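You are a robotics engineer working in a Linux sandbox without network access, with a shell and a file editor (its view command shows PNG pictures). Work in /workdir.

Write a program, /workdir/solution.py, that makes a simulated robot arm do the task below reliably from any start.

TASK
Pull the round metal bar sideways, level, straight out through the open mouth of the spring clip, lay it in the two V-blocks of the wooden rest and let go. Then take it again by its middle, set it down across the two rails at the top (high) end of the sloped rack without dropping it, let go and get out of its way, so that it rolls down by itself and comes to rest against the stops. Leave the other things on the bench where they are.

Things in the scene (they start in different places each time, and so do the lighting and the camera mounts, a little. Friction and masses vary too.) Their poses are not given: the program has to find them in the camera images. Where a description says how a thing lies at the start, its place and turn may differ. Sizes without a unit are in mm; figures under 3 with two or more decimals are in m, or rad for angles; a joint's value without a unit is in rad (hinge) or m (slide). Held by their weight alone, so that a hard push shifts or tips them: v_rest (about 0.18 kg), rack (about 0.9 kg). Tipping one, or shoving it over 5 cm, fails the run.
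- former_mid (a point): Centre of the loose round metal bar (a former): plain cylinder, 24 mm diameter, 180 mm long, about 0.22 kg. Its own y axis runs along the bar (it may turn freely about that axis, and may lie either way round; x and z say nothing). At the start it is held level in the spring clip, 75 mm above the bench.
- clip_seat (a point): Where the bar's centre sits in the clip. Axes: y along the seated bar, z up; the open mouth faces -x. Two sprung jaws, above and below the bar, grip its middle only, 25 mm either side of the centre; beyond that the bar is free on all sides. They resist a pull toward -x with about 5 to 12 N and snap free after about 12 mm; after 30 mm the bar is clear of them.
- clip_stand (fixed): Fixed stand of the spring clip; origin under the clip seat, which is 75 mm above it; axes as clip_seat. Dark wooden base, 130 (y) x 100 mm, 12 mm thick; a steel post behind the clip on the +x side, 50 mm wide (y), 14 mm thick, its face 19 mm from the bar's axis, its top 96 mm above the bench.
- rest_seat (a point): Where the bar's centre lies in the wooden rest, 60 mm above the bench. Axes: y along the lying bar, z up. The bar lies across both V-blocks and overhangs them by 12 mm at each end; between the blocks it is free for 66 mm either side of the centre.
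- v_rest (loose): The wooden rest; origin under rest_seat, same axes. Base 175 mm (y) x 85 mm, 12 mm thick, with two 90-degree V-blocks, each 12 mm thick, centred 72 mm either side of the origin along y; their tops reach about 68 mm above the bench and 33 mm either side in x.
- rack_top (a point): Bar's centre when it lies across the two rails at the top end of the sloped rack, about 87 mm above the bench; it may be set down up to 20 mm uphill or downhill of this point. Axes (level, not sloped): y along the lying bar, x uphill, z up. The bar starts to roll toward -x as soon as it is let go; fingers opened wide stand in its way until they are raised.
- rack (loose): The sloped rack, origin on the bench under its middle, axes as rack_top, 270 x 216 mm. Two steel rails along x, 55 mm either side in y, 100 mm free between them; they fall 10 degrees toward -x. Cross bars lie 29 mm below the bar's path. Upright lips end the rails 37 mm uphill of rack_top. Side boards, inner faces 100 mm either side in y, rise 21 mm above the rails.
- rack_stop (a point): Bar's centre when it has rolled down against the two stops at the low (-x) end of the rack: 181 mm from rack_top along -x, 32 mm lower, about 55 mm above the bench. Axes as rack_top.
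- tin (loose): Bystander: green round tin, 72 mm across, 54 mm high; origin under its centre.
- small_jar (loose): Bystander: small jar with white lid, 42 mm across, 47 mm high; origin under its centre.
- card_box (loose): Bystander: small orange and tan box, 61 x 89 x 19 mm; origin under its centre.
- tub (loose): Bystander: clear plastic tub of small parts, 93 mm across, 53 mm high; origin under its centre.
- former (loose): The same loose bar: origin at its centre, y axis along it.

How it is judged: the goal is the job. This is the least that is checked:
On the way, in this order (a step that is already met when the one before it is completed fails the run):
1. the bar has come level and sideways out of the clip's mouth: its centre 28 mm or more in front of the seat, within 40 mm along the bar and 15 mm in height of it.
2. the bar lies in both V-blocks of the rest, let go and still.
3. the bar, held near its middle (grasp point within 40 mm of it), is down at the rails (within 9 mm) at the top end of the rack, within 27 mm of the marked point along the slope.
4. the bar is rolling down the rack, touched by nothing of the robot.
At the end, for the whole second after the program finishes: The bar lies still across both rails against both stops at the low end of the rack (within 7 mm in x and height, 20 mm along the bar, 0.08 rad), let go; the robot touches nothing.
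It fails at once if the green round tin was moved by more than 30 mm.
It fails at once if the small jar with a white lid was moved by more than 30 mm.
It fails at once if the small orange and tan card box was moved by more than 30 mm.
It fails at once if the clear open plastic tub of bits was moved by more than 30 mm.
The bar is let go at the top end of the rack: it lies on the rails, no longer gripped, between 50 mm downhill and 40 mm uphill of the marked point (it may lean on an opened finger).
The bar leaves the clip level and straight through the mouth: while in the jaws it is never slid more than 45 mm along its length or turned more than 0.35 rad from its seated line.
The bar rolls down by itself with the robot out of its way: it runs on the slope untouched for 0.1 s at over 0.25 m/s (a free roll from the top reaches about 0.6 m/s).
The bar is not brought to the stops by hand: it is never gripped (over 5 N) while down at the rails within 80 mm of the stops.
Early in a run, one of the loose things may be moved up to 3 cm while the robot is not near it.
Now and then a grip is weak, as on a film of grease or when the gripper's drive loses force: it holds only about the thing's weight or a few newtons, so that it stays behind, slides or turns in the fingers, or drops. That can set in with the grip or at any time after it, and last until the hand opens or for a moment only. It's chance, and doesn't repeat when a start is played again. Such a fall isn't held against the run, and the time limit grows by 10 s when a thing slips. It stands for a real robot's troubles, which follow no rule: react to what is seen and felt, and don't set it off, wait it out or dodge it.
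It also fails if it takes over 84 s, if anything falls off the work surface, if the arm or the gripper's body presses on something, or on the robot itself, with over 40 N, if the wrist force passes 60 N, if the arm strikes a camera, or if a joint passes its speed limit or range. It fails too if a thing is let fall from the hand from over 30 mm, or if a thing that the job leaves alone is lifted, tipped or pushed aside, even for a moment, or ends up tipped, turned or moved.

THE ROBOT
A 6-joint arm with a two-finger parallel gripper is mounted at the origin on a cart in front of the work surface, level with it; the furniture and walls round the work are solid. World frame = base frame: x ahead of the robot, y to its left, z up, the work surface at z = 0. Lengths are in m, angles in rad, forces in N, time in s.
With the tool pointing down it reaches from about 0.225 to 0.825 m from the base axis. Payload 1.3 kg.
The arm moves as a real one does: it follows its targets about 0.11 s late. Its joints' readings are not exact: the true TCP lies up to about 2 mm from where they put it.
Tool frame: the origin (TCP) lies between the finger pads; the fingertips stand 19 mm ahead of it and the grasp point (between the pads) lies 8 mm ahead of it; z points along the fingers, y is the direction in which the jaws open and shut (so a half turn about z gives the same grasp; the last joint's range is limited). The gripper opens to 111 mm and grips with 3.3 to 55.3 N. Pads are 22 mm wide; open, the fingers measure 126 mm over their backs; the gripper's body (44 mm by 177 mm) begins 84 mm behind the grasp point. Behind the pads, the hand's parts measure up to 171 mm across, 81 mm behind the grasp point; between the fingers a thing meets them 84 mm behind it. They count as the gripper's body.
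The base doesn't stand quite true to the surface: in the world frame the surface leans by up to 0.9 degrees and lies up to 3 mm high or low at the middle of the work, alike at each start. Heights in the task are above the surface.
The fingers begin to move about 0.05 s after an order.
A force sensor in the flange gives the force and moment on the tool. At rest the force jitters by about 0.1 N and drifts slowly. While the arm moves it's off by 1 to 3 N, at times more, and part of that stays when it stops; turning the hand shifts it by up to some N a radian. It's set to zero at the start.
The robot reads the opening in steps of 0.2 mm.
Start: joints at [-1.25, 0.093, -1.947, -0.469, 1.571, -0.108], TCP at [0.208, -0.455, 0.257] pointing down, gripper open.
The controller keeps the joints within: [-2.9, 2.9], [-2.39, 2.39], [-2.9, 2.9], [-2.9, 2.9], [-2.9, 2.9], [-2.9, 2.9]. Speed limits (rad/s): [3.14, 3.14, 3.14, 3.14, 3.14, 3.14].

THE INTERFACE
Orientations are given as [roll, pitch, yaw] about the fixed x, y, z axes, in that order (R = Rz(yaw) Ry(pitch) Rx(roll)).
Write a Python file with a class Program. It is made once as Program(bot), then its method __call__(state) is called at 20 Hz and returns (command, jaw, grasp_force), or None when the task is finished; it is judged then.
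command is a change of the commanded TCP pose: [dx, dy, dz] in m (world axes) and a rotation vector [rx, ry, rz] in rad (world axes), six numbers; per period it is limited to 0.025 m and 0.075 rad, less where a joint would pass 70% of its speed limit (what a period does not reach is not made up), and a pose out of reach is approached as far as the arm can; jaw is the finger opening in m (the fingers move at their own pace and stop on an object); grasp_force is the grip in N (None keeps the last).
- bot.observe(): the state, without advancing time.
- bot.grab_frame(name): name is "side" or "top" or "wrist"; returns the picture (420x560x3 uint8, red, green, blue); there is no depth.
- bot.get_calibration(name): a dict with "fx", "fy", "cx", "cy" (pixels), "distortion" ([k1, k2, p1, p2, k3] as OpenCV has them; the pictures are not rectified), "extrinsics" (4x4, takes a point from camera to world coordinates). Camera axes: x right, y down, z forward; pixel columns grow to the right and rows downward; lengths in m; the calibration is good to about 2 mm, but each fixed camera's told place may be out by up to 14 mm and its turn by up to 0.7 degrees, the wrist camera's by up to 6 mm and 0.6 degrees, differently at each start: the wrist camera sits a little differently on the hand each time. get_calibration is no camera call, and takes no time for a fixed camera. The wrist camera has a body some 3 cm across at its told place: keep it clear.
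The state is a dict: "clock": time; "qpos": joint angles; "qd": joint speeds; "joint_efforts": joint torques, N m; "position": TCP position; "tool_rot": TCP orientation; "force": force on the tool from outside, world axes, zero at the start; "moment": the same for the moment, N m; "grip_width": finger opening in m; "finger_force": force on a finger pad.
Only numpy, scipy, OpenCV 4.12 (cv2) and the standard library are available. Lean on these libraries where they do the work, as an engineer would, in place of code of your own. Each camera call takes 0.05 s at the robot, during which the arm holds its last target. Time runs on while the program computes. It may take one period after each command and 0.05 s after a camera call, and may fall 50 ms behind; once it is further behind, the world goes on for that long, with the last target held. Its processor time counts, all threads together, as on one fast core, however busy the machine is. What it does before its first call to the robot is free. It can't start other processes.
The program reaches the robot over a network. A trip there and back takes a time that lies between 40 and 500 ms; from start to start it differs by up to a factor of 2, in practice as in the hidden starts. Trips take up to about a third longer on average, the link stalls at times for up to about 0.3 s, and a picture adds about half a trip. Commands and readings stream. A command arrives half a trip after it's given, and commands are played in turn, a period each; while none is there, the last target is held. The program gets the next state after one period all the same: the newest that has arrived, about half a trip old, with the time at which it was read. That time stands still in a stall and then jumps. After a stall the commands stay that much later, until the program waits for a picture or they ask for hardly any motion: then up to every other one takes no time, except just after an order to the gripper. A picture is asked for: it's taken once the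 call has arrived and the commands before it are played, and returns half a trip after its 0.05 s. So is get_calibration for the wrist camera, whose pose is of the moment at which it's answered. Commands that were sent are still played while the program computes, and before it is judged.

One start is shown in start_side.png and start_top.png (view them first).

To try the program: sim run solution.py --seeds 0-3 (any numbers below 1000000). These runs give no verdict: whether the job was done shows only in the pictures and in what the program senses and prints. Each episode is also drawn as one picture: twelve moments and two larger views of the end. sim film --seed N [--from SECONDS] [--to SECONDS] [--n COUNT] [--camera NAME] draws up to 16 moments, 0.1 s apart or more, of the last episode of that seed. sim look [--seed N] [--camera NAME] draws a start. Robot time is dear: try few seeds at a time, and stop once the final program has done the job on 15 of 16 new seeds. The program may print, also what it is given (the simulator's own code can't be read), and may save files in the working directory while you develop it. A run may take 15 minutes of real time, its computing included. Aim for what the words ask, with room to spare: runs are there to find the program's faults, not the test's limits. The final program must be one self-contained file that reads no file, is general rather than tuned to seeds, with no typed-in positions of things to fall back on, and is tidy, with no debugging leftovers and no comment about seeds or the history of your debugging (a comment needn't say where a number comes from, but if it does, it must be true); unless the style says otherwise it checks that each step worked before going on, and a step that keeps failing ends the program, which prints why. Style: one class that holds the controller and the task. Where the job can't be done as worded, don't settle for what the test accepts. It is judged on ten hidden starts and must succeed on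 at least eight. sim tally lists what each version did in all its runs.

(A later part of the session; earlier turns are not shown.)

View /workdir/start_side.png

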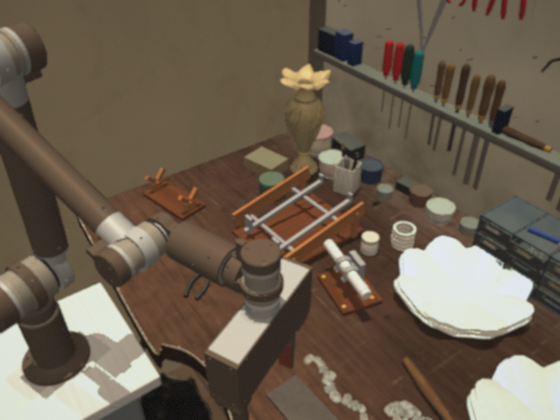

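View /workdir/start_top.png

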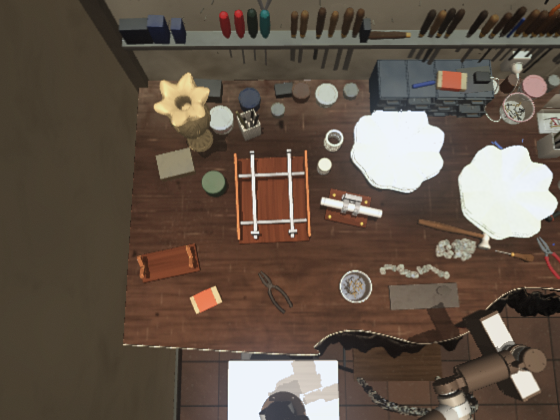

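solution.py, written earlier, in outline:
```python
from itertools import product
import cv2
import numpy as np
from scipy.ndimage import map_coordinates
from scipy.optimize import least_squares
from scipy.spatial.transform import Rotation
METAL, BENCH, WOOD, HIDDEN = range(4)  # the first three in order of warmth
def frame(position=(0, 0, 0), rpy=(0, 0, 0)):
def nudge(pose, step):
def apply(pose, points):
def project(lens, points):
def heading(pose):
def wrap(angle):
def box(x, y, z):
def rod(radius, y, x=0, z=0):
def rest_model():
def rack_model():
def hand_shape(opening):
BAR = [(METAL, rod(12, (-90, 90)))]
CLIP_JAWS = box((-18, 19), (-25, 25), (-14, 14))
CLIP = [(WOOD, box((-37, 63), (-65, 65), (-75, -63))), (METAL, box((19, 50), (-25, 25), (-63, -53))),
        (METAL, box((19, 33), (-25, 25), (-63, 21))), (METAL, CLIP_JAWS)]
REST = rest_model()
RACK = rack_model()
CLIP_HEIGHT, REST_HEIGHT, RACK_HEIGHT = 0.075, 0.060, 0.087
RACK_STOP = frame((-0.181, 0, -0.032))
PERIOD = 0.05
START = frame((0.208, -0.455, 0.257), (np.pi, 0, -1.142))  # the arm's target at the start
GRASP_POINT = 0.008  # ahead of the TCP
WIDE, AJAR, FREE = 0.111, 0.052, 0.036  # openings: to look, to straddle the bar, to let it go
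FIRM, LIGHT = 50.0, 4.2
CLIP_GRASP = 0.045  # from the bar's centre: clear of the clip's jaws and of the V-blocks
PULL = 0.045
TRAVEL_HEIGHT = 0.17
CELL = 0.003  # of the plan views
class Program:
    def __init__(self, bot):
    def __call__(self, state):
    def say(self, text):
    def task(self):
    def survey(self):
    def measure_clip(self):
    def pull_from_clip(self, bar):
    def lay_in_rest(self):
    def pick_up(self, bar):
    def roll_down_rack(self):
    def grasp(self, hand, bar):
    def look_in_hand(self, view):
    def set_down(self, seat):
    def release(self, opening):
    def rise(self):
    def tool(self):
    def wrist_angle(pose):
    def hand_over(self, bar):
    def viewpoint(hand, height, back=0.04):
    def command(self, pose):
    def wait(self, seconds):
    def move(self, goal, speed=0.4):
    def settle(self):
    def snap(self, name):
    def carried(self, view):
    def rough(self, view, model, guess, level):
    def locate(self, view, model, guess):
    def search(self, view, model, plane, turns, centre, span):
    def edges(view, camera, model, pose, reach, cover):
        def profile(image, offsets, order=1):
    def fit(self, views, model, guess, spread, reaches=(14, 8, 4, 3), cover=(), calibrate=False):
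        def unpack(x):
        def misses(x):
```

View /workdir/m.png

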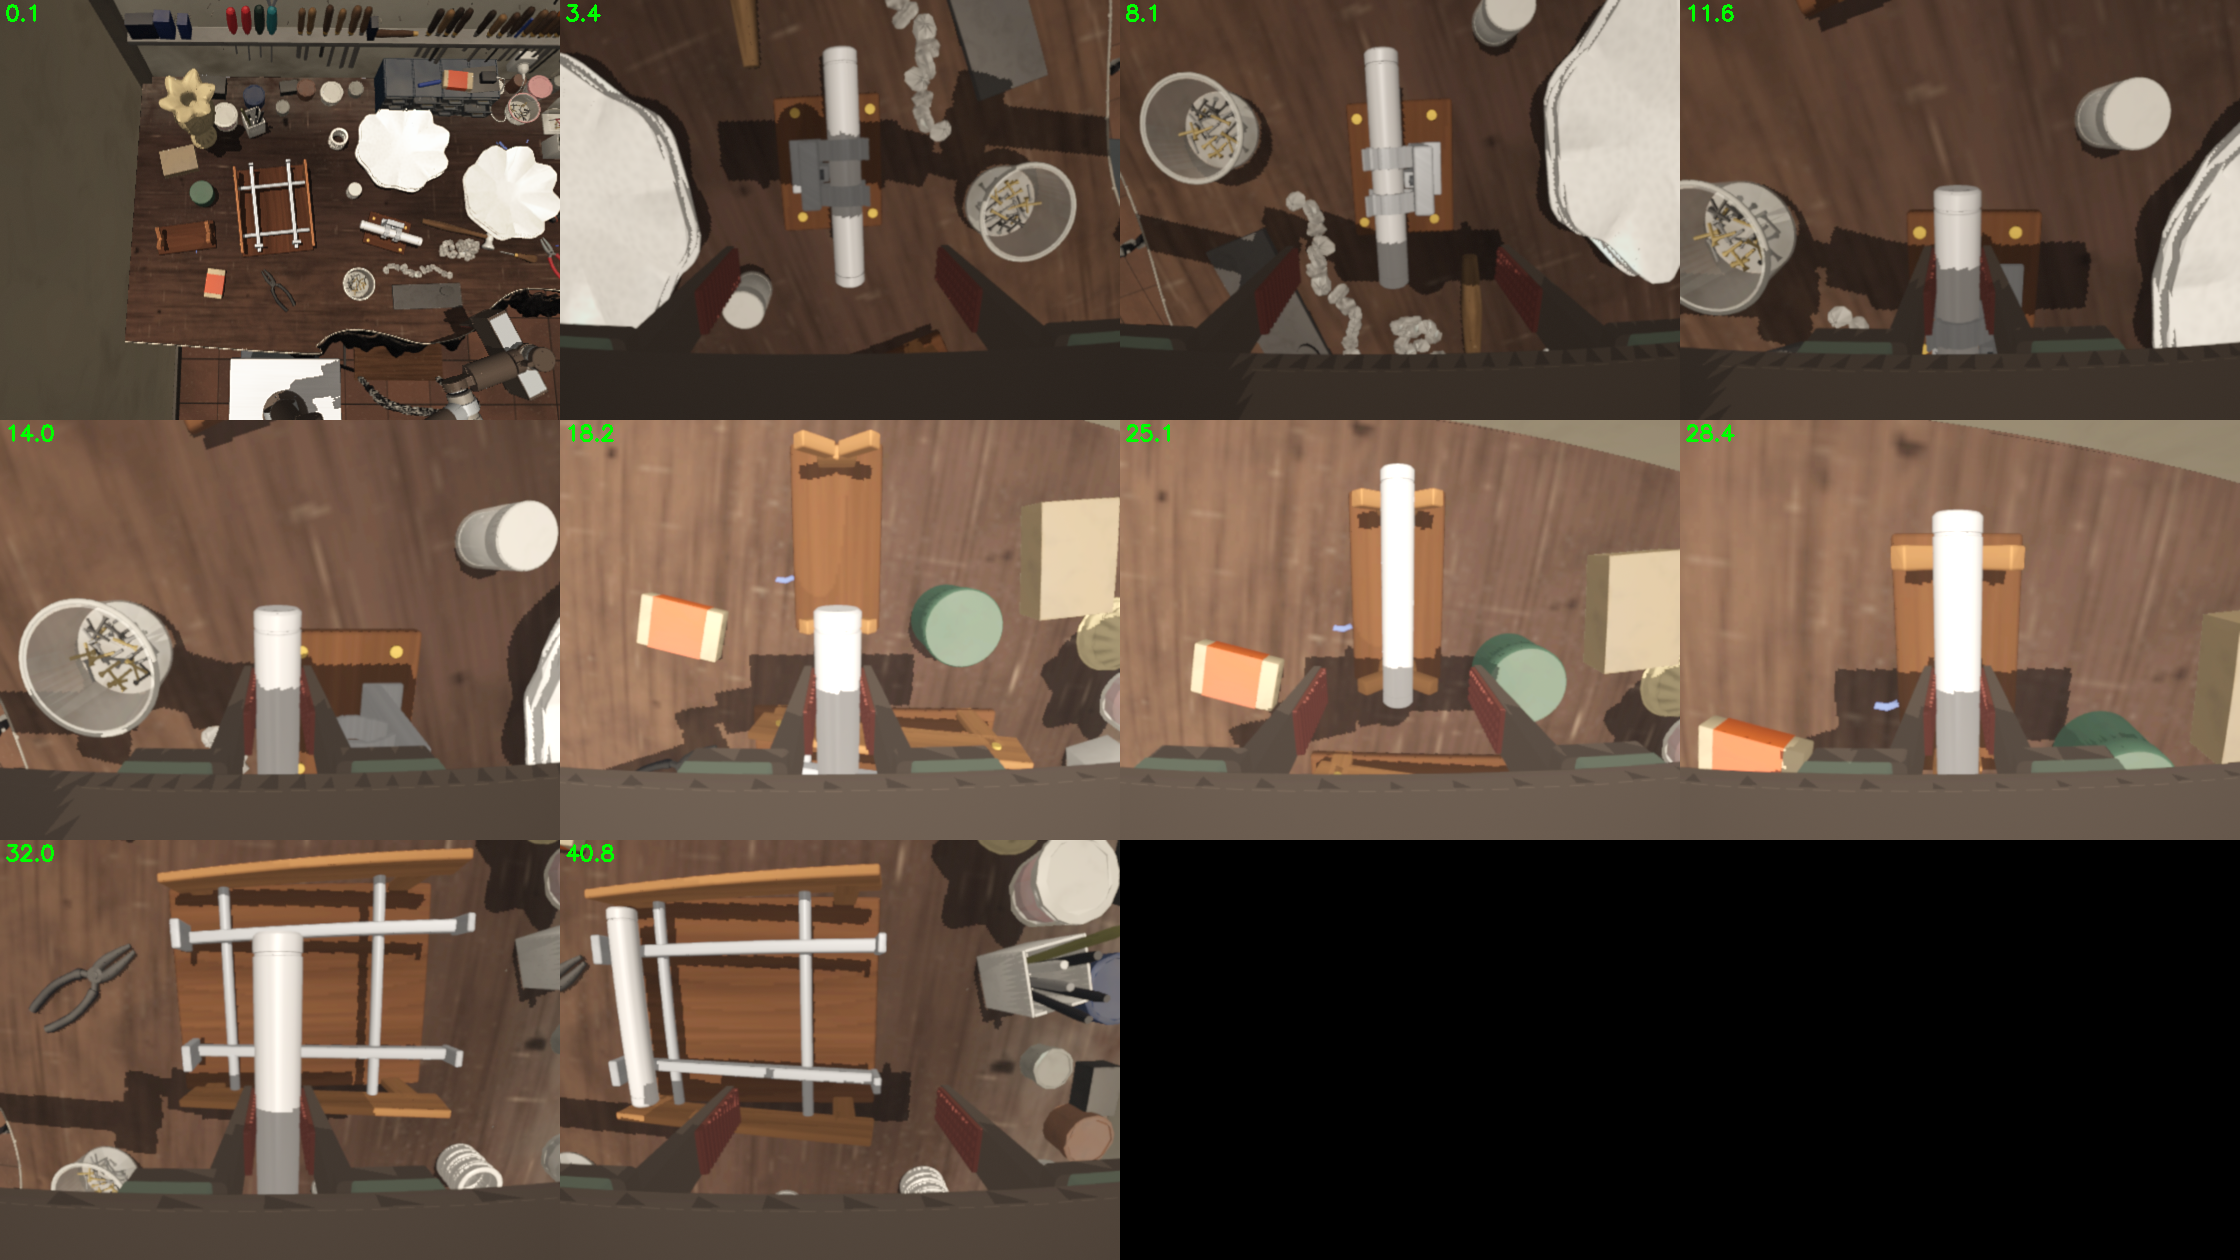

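```bash
cd /workdir; cat > off.py <<'E'
import pickle,sys,cv2,numpy as np
import solution as S
from solution import *
np.set_printoptions(precision=2,suppress=True,linewidth=170)
def show(T): return np.r_[T[:3,3]*1000,np.degrees(Rotation.from_matrix(T[:3,:3]).as_euler('xyz'))].round(2)
class Fake:
    def grab_frame(s,n): return s.f[1]
    def get_calibration(s,n): return s.f[2]
    def observe(s): return s.f[3]
def view(p,f):
    p.bot.f=f; return p.snap(f[0])
E
cat > t2.py <<'E'
from off import *
for r,rc,w,L in ((12,12,10,90),(12,12.6,10,90),(12,12.6,10,90.5),(12.2,12.7,10,90.3),(12,12.4,10,90.2)):
  B=[(METAL,rod(r,(-L,L))),(METAL,rod(rc,(-L,-L+w))),(METAL,rod(rc,(L-w,L)))]
  print(r,rc,w,L)
  for fn,c,re in (('d/r516_302.pkl',(.509,-.3026,.075,-.3),(.5095,.3168,.0563,.14)),('d/r588_288.pkl',(.5974,.1865,.073,.07),(.4833,-.3226,.058,.136))):
    _,F=pickle.load(open(fn,'rb')); p=Program(Fake()); V=[view(p,f) for f in F[1:3]]
    clip=p.rough(V[0],CLIP+B,frame(c[:3],(0,0,c[3])),-.008)
    clip,p.mount,m=p.fit(V,CLIP+B,clip,(.02,.02,.005,.01,.01,.1),(24,16,10,6,4,3),calibrate=True)
    bar,_,m2=p.fit(V,B,clip,(.003,.01,.005,.005,1e-6,.03),cover=[apply(clip,CLIP_JAWS)])
    V=[view(p,f) for f in F]
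    rest,_,m3=p.fit([V[6]],REST,frame(re[:3],(0,0,re[3])),(.02,.02,.005,.007,.007,.1),cover=[apply(frame(re[:3],(0,0,re[3])),rod(15,(-94,94)))])
    b2,_,m4=p.fit([V[6]],B,rest,(.005,.01,.005,.01,1e-6,.05))
    h=[show(np.linalg.inv(V[i]['tool'])@p.fit([V[i]],B,V[i]['tool']@frame((o,0,.008),(np.pi,0,np.pi/2)),(.002,.02,.005,.2,1e-6,.02))[0])[:4] for i,o in ((3,-.045),(5,-.045),(7,0),(8,0))]
    print('  clip z %.1f %.2f'%(clip[2,3]*1e3,m),show(np.linalg.inv(clip)@bar)[:4],'rest %.1f'%(rest[2,3]*1e3),show(np.linalg.inv(rest)@b2)[:4],*h)
I=[cv2.resize(pickle.load(open(fn,'rb'))[1][i][1][y:y+130,235:325,::-1],None,fx=6,fy=6,interpolation=cv2.INTER_CUBIC) for fn,i,y in (('d/r516_302.pkl',3,170),('d/r516_302.pkl',7,80),('d/r588_288.pkl',7,80))]
cv2.imwrite('m.png',np.hstack(I))
E
python3 t2.py
```

View /workdir/m.png

```text
12 12 10 90
  clip z 74.7 0.77 [ 0.02  1.89  3.35 -0.  ] rest 56.9 [0.01 2.29 3.33 0.06] [ -45.33    0.21    9.53 -176.39] [ -45.23    0.2     9.33 -176.28] [ -0.03   0.4    4.18 179.03] [   2.22    0.49    7.22 -177.42]
  clip z 71.9 0.89 [-0.22 -1.7   3.74 -0.02] rest 58.2 [-0.41  0.86  4.27  0.02] [ -44.38   -0.09    9.6  -177.23] [ -44.5    -0.1     9.57 -177.23] [  1.06   0.01   4.3  177.75] [  1.08  -0.15   5.27 178.49]
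12 12.6 10 90
  clip z 74.7 0.78 [ 0.03  1.91  3.01 -0.01] rest 56.8 [-0.01  2.32  2.85  0.03] [ -45.78    0.19    9.53 -177.72] [ -45.82    0.17    9.3  -179.09] [ -0.25   0.37   3.8  177.61] [   1.87    0.39    6.75 -178.24]
  clip z 71.8 0.89 [-0.2  -1.68  3.32 -0.02] rest 58.2 [-0.39  0.85  3.85  0.02] [ -44.56   -0.04    9.47 -178.01] [ -44.74   -0.1     9.3  -178.87] [  1.02   0.11   3.77 176.56] [  1.02  -0.1    5.2  178.05]
12 12.6 10 90.5
  clip z 74.8 0.76 [-0.02  1.86  1.55 -0.01] rest 56.7 [0.01 2.15 1.64 0.05] [ -46.66    0.16    9.75 -177.71] [ -46.66    0.18    9.33 -179.02] [ -1.14   0.37   3.91 177.67] [   0.98    0.39    6.93 -178.18]
  clip z 71.8 0.88 [-0.17 -1.56  2.4  -0.03] rest 58.2 [-0.33  1.03  2.69  0.01] [ -44.99   -0.08    9.51 -178.08] [ -45.16   -0.12    9.28 -178.87] [  0.62   0.08   3.97 176.81] [  0.61  -0.12   5.18 178.05]
12.2 12.7 10 90.3
  clip z 74.7 0.79 [ 0.01  1.83  1.89 -0.  ] rest 56.7 [-0.01  2.23  1.87  0.01] [ -46.65    0.13   10.26 -178.44] [-46.56   0.13   9.43 179.92] [ -0.64   0.29   5.79 177.34] [   1.35    0.31    7.94 -179.57]
  clip z 71.7 0.89 [-0.14 -1.61  2.5  -0.02] rest 58.3 [-0.4   0.96  2.82  0.06] [ -45.05   -0.05   10.31 -178.72] [ -45.18   -0.1     9.88 -179.65] [  1.09   0.09   5.38 175.86] [  1.06  -0.09   6.63 177.06]
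12 12.4 10 90.2
  clip z 74.7 0.76 [ 0.03  1.82  2.56 -0.  ] rest 56.8 [-0.    2.25  2.54  0.05] [ -46.07    0.17    9.84 -177.21] [ -45.97    0.19    9.39 -177.52] [ -0.56   0.36   4.04 178.  ] [   1.59    0.41    7.03 -178.  ]
  clip z 71.8 0.89 [-0.19 -1.63  3.09 -0.02] rest 58.2 [-0.37  0.93  3.49  0.03] [ -44.7    -0.09    9.91 -177.65] [ -44.84   -0.13    9.75 -177.96] [  0.93   0.06   3.9  176.64] [  0.93  -0.12   5.06 177.74]
```

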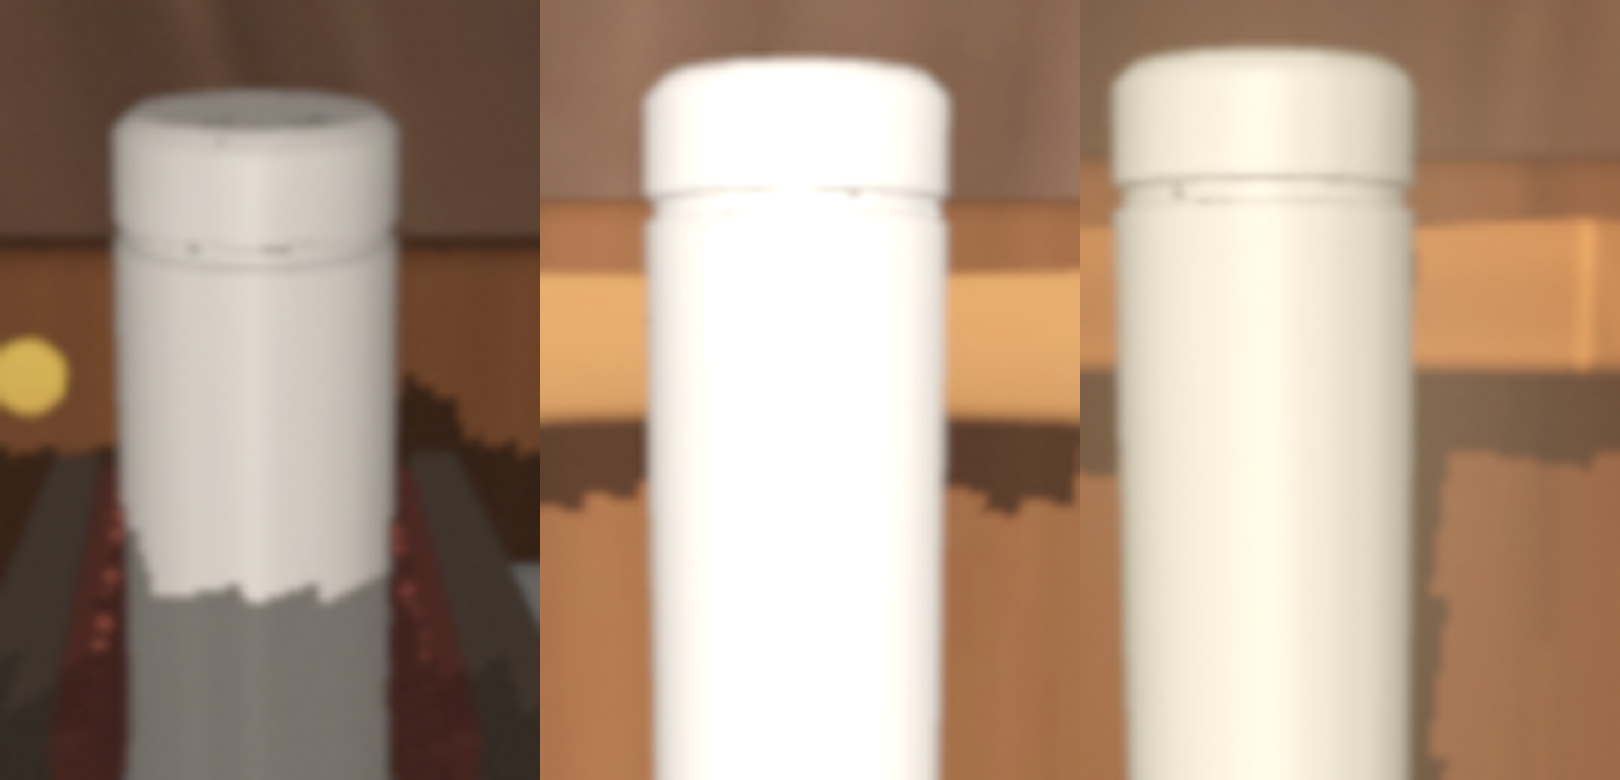

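```bash
cd /workdir; cat > t2.py <<'E'
from off import *
oe=Program.edges
for gam,bias in ((1,0),(2.2,0),(1,.3),(1,.5),(2.2,.2)):
  def ed(*a):
    P,n,d,k=oe(*a); return P,n,d-bias*(a[2][-1][0]==METAL),k
  Program.edges=staticmethod(ed)
  B=[(METAL,np.vstack([rod(12,(-89,89)),rod(11,(-90,90))]))]
  print(gam,bias)
  def view2(p,f):
    v=view(p,f); v['red']=255*(v['red']/255)**gam; v['blue']=255*(v['blue']/255)**gam; return v
  for fn,c,re in (('d/r516_302.pkl',(.509,-.3026,.075,-.3),(.5095,.3168,.0563,.14)),('d/r588_288.pkl',(.5974,.1865,.073,.07),(.4833,-.3226,.058,.136))):
    _,F=pickle.load(open(fn,'rb')); p=Program(Fake()); V=[view2(p,f) for f in F[1:3]]
    clip=p.rough(V[0],CLIP+B,frame(c[:3],(0,0,c[3])),-.008)
    clip,p.mount,m=p.fit(V,CLIP+B,clip,(.02,.02,.005,.01,.01,.1),(24,16,10,6,4,3),calibrate=True)
    bar,_,m2=p.fit(V,B,clip,(.003,.01,.005,.005,1e-6,.03),cover=[apply(clip,CLIP_JAWS)])
    V=[view2(p,f) for f in F]
    rest,_,m3=p.fit([V[6]],REST,frame(re[:3],(0,0,re[3])),(.02,.02,.005,.007,.007,.1),cover=[apply(frame(re[:3],(0,0,re[3])),rod(15,(-94,94)))])
    b2,_,m4=p.fit([V[6]],B,rest,(.005,.01,.005,.01,1e-6,.05))
    h=[show(np.linalg.inv(V[i]['tool'])@p.fit([V[i]],B,V[i]['tool']@frame((o,0,.008),(np.pi,0,np.pi/2)),(.002,.02,.005,.2,1e-6,.02))[0])[:4] for i,o in ((3,-.045),(5,-.045),(7,0),(8,0))]
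    print('  clip z %.1f %.2f'%(clip[2,3]*1e3,m),show(np.linalg.inv(clip)@bar)[:3],'rest %.1f'%(rest[2,3]*1e3),show(np.linalg.inv(rest)@b2)[:3],*h)
E
python3 t2.py
```

```text
1 0
  clip z 74.9 0.81 [0.06 2.53 4.82] rest 56.8 [-0.01  2.34  4.72] [ -44.74    0.18    7.96 -177.61] [ -44.61    0.18    7.71 -177.23] [  0.4    0.38   4.67 179.58] [   2.52    0.39    6.92 -177.83]
  clip z 72.0 0.92 [-0.3  -1.96  5.14] rest 58.1 [-0.46  0.82  5.51] [ -44.11   -0.05    8.02 -178.31] [ -44.22   -0.06    7.99 -178.21] [  1.18  -0.02   5.37 178.92] [  1.2   -0.16   6.24 179.72]
2.2 0
  clip z 73.6 0.85 [0.09 2.12 4.28] rest 56.7 [-0.1   2.17  3.78] [ -45.09    0.07    8.63 -179.35] [ -44.73   -0.01    8.22 -178.21] [  0.84   0.15   6.1  179.19] [   2.99    0.16    8.14 -179.42]
  clip z 71.1 0.92 [-0.21 -2.09  4.1 ] rest 56.9 [-0.52  1.24  5.78] [ -44.53   -0.05    8.61 -179.49] [-44.64  -0.09   8.79 179.55] [  1.26  -0.04   6.87 178.97] [  1.42  -0.13   8.27 179.9 ]
1 0.3
  clip z 75.5 0.83 [0.03 2.55 2.89] rest 56.4 [-0.04  2.34  3.85] [ -45.34    0.1     8.53 -178.77] [ -45.23    0.11    8.31 -178.43] [  0.22   0.22   6.32 179.06] [   2.22    0.23    7.9  -178.9 ]
  clip z 72.5 0.92 [-0.17 -2.1   3.2 ] rest 57.8 [-0.47  0.82  4.62] [ -44.59   -0.02    8.58 -179.36] [ -44.72   -0.05    8.54 -179.42] [  1.12   0.02   6.95 178.49] [  1.14  -0.11   7.78 179.2 ]
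1 0.5
  clip z 75.9 0.85 [0.02 2.55 1.6 ] rest 56.1 [-0.03  2.33  3.23] [ -45.76    0.09    8.92 -179.56] [ -45.66    0.08    8.72 -179.26] [  0.08   0.21   7.28 178.58] [   2.04    0.23    8.84 -179.49]
  clip z 72.8 0.89 [-0.1  -2.14  2.03] rest 57.6 [-0.49  0.82  4.03] [-44.89  -0.03   8.96 179.89] [-45.02  -0.03   8.91 179.8 ] [  1.1    0.03   7.92 178.11] [  1.1   -0.12   8.84 178.92]
2.2 0.2
  clip z 73.8 0.83 [0.11 2.14 3.6 ] rest 56.5 [-0.1   2.15  3.11] [-45.5    0.03   8.95 179.94] [ -45.2     0.03    8.56 -179.07] [  0.69   0.15   7.05 178.79] [  2.78   0.18   8.82 179.91]
  clip z 71.3 0.92 [-0.16 -2.05  3.12] rest 56.8 [-0.58  1.28  5.22] [-44.75  -0.08   8.97 179.72] [-44.84  -0.11   9.03 178.68] [  1.31  -0.02   7.66 178.56] [  1.47  -0.15   9.16 179.49]
```

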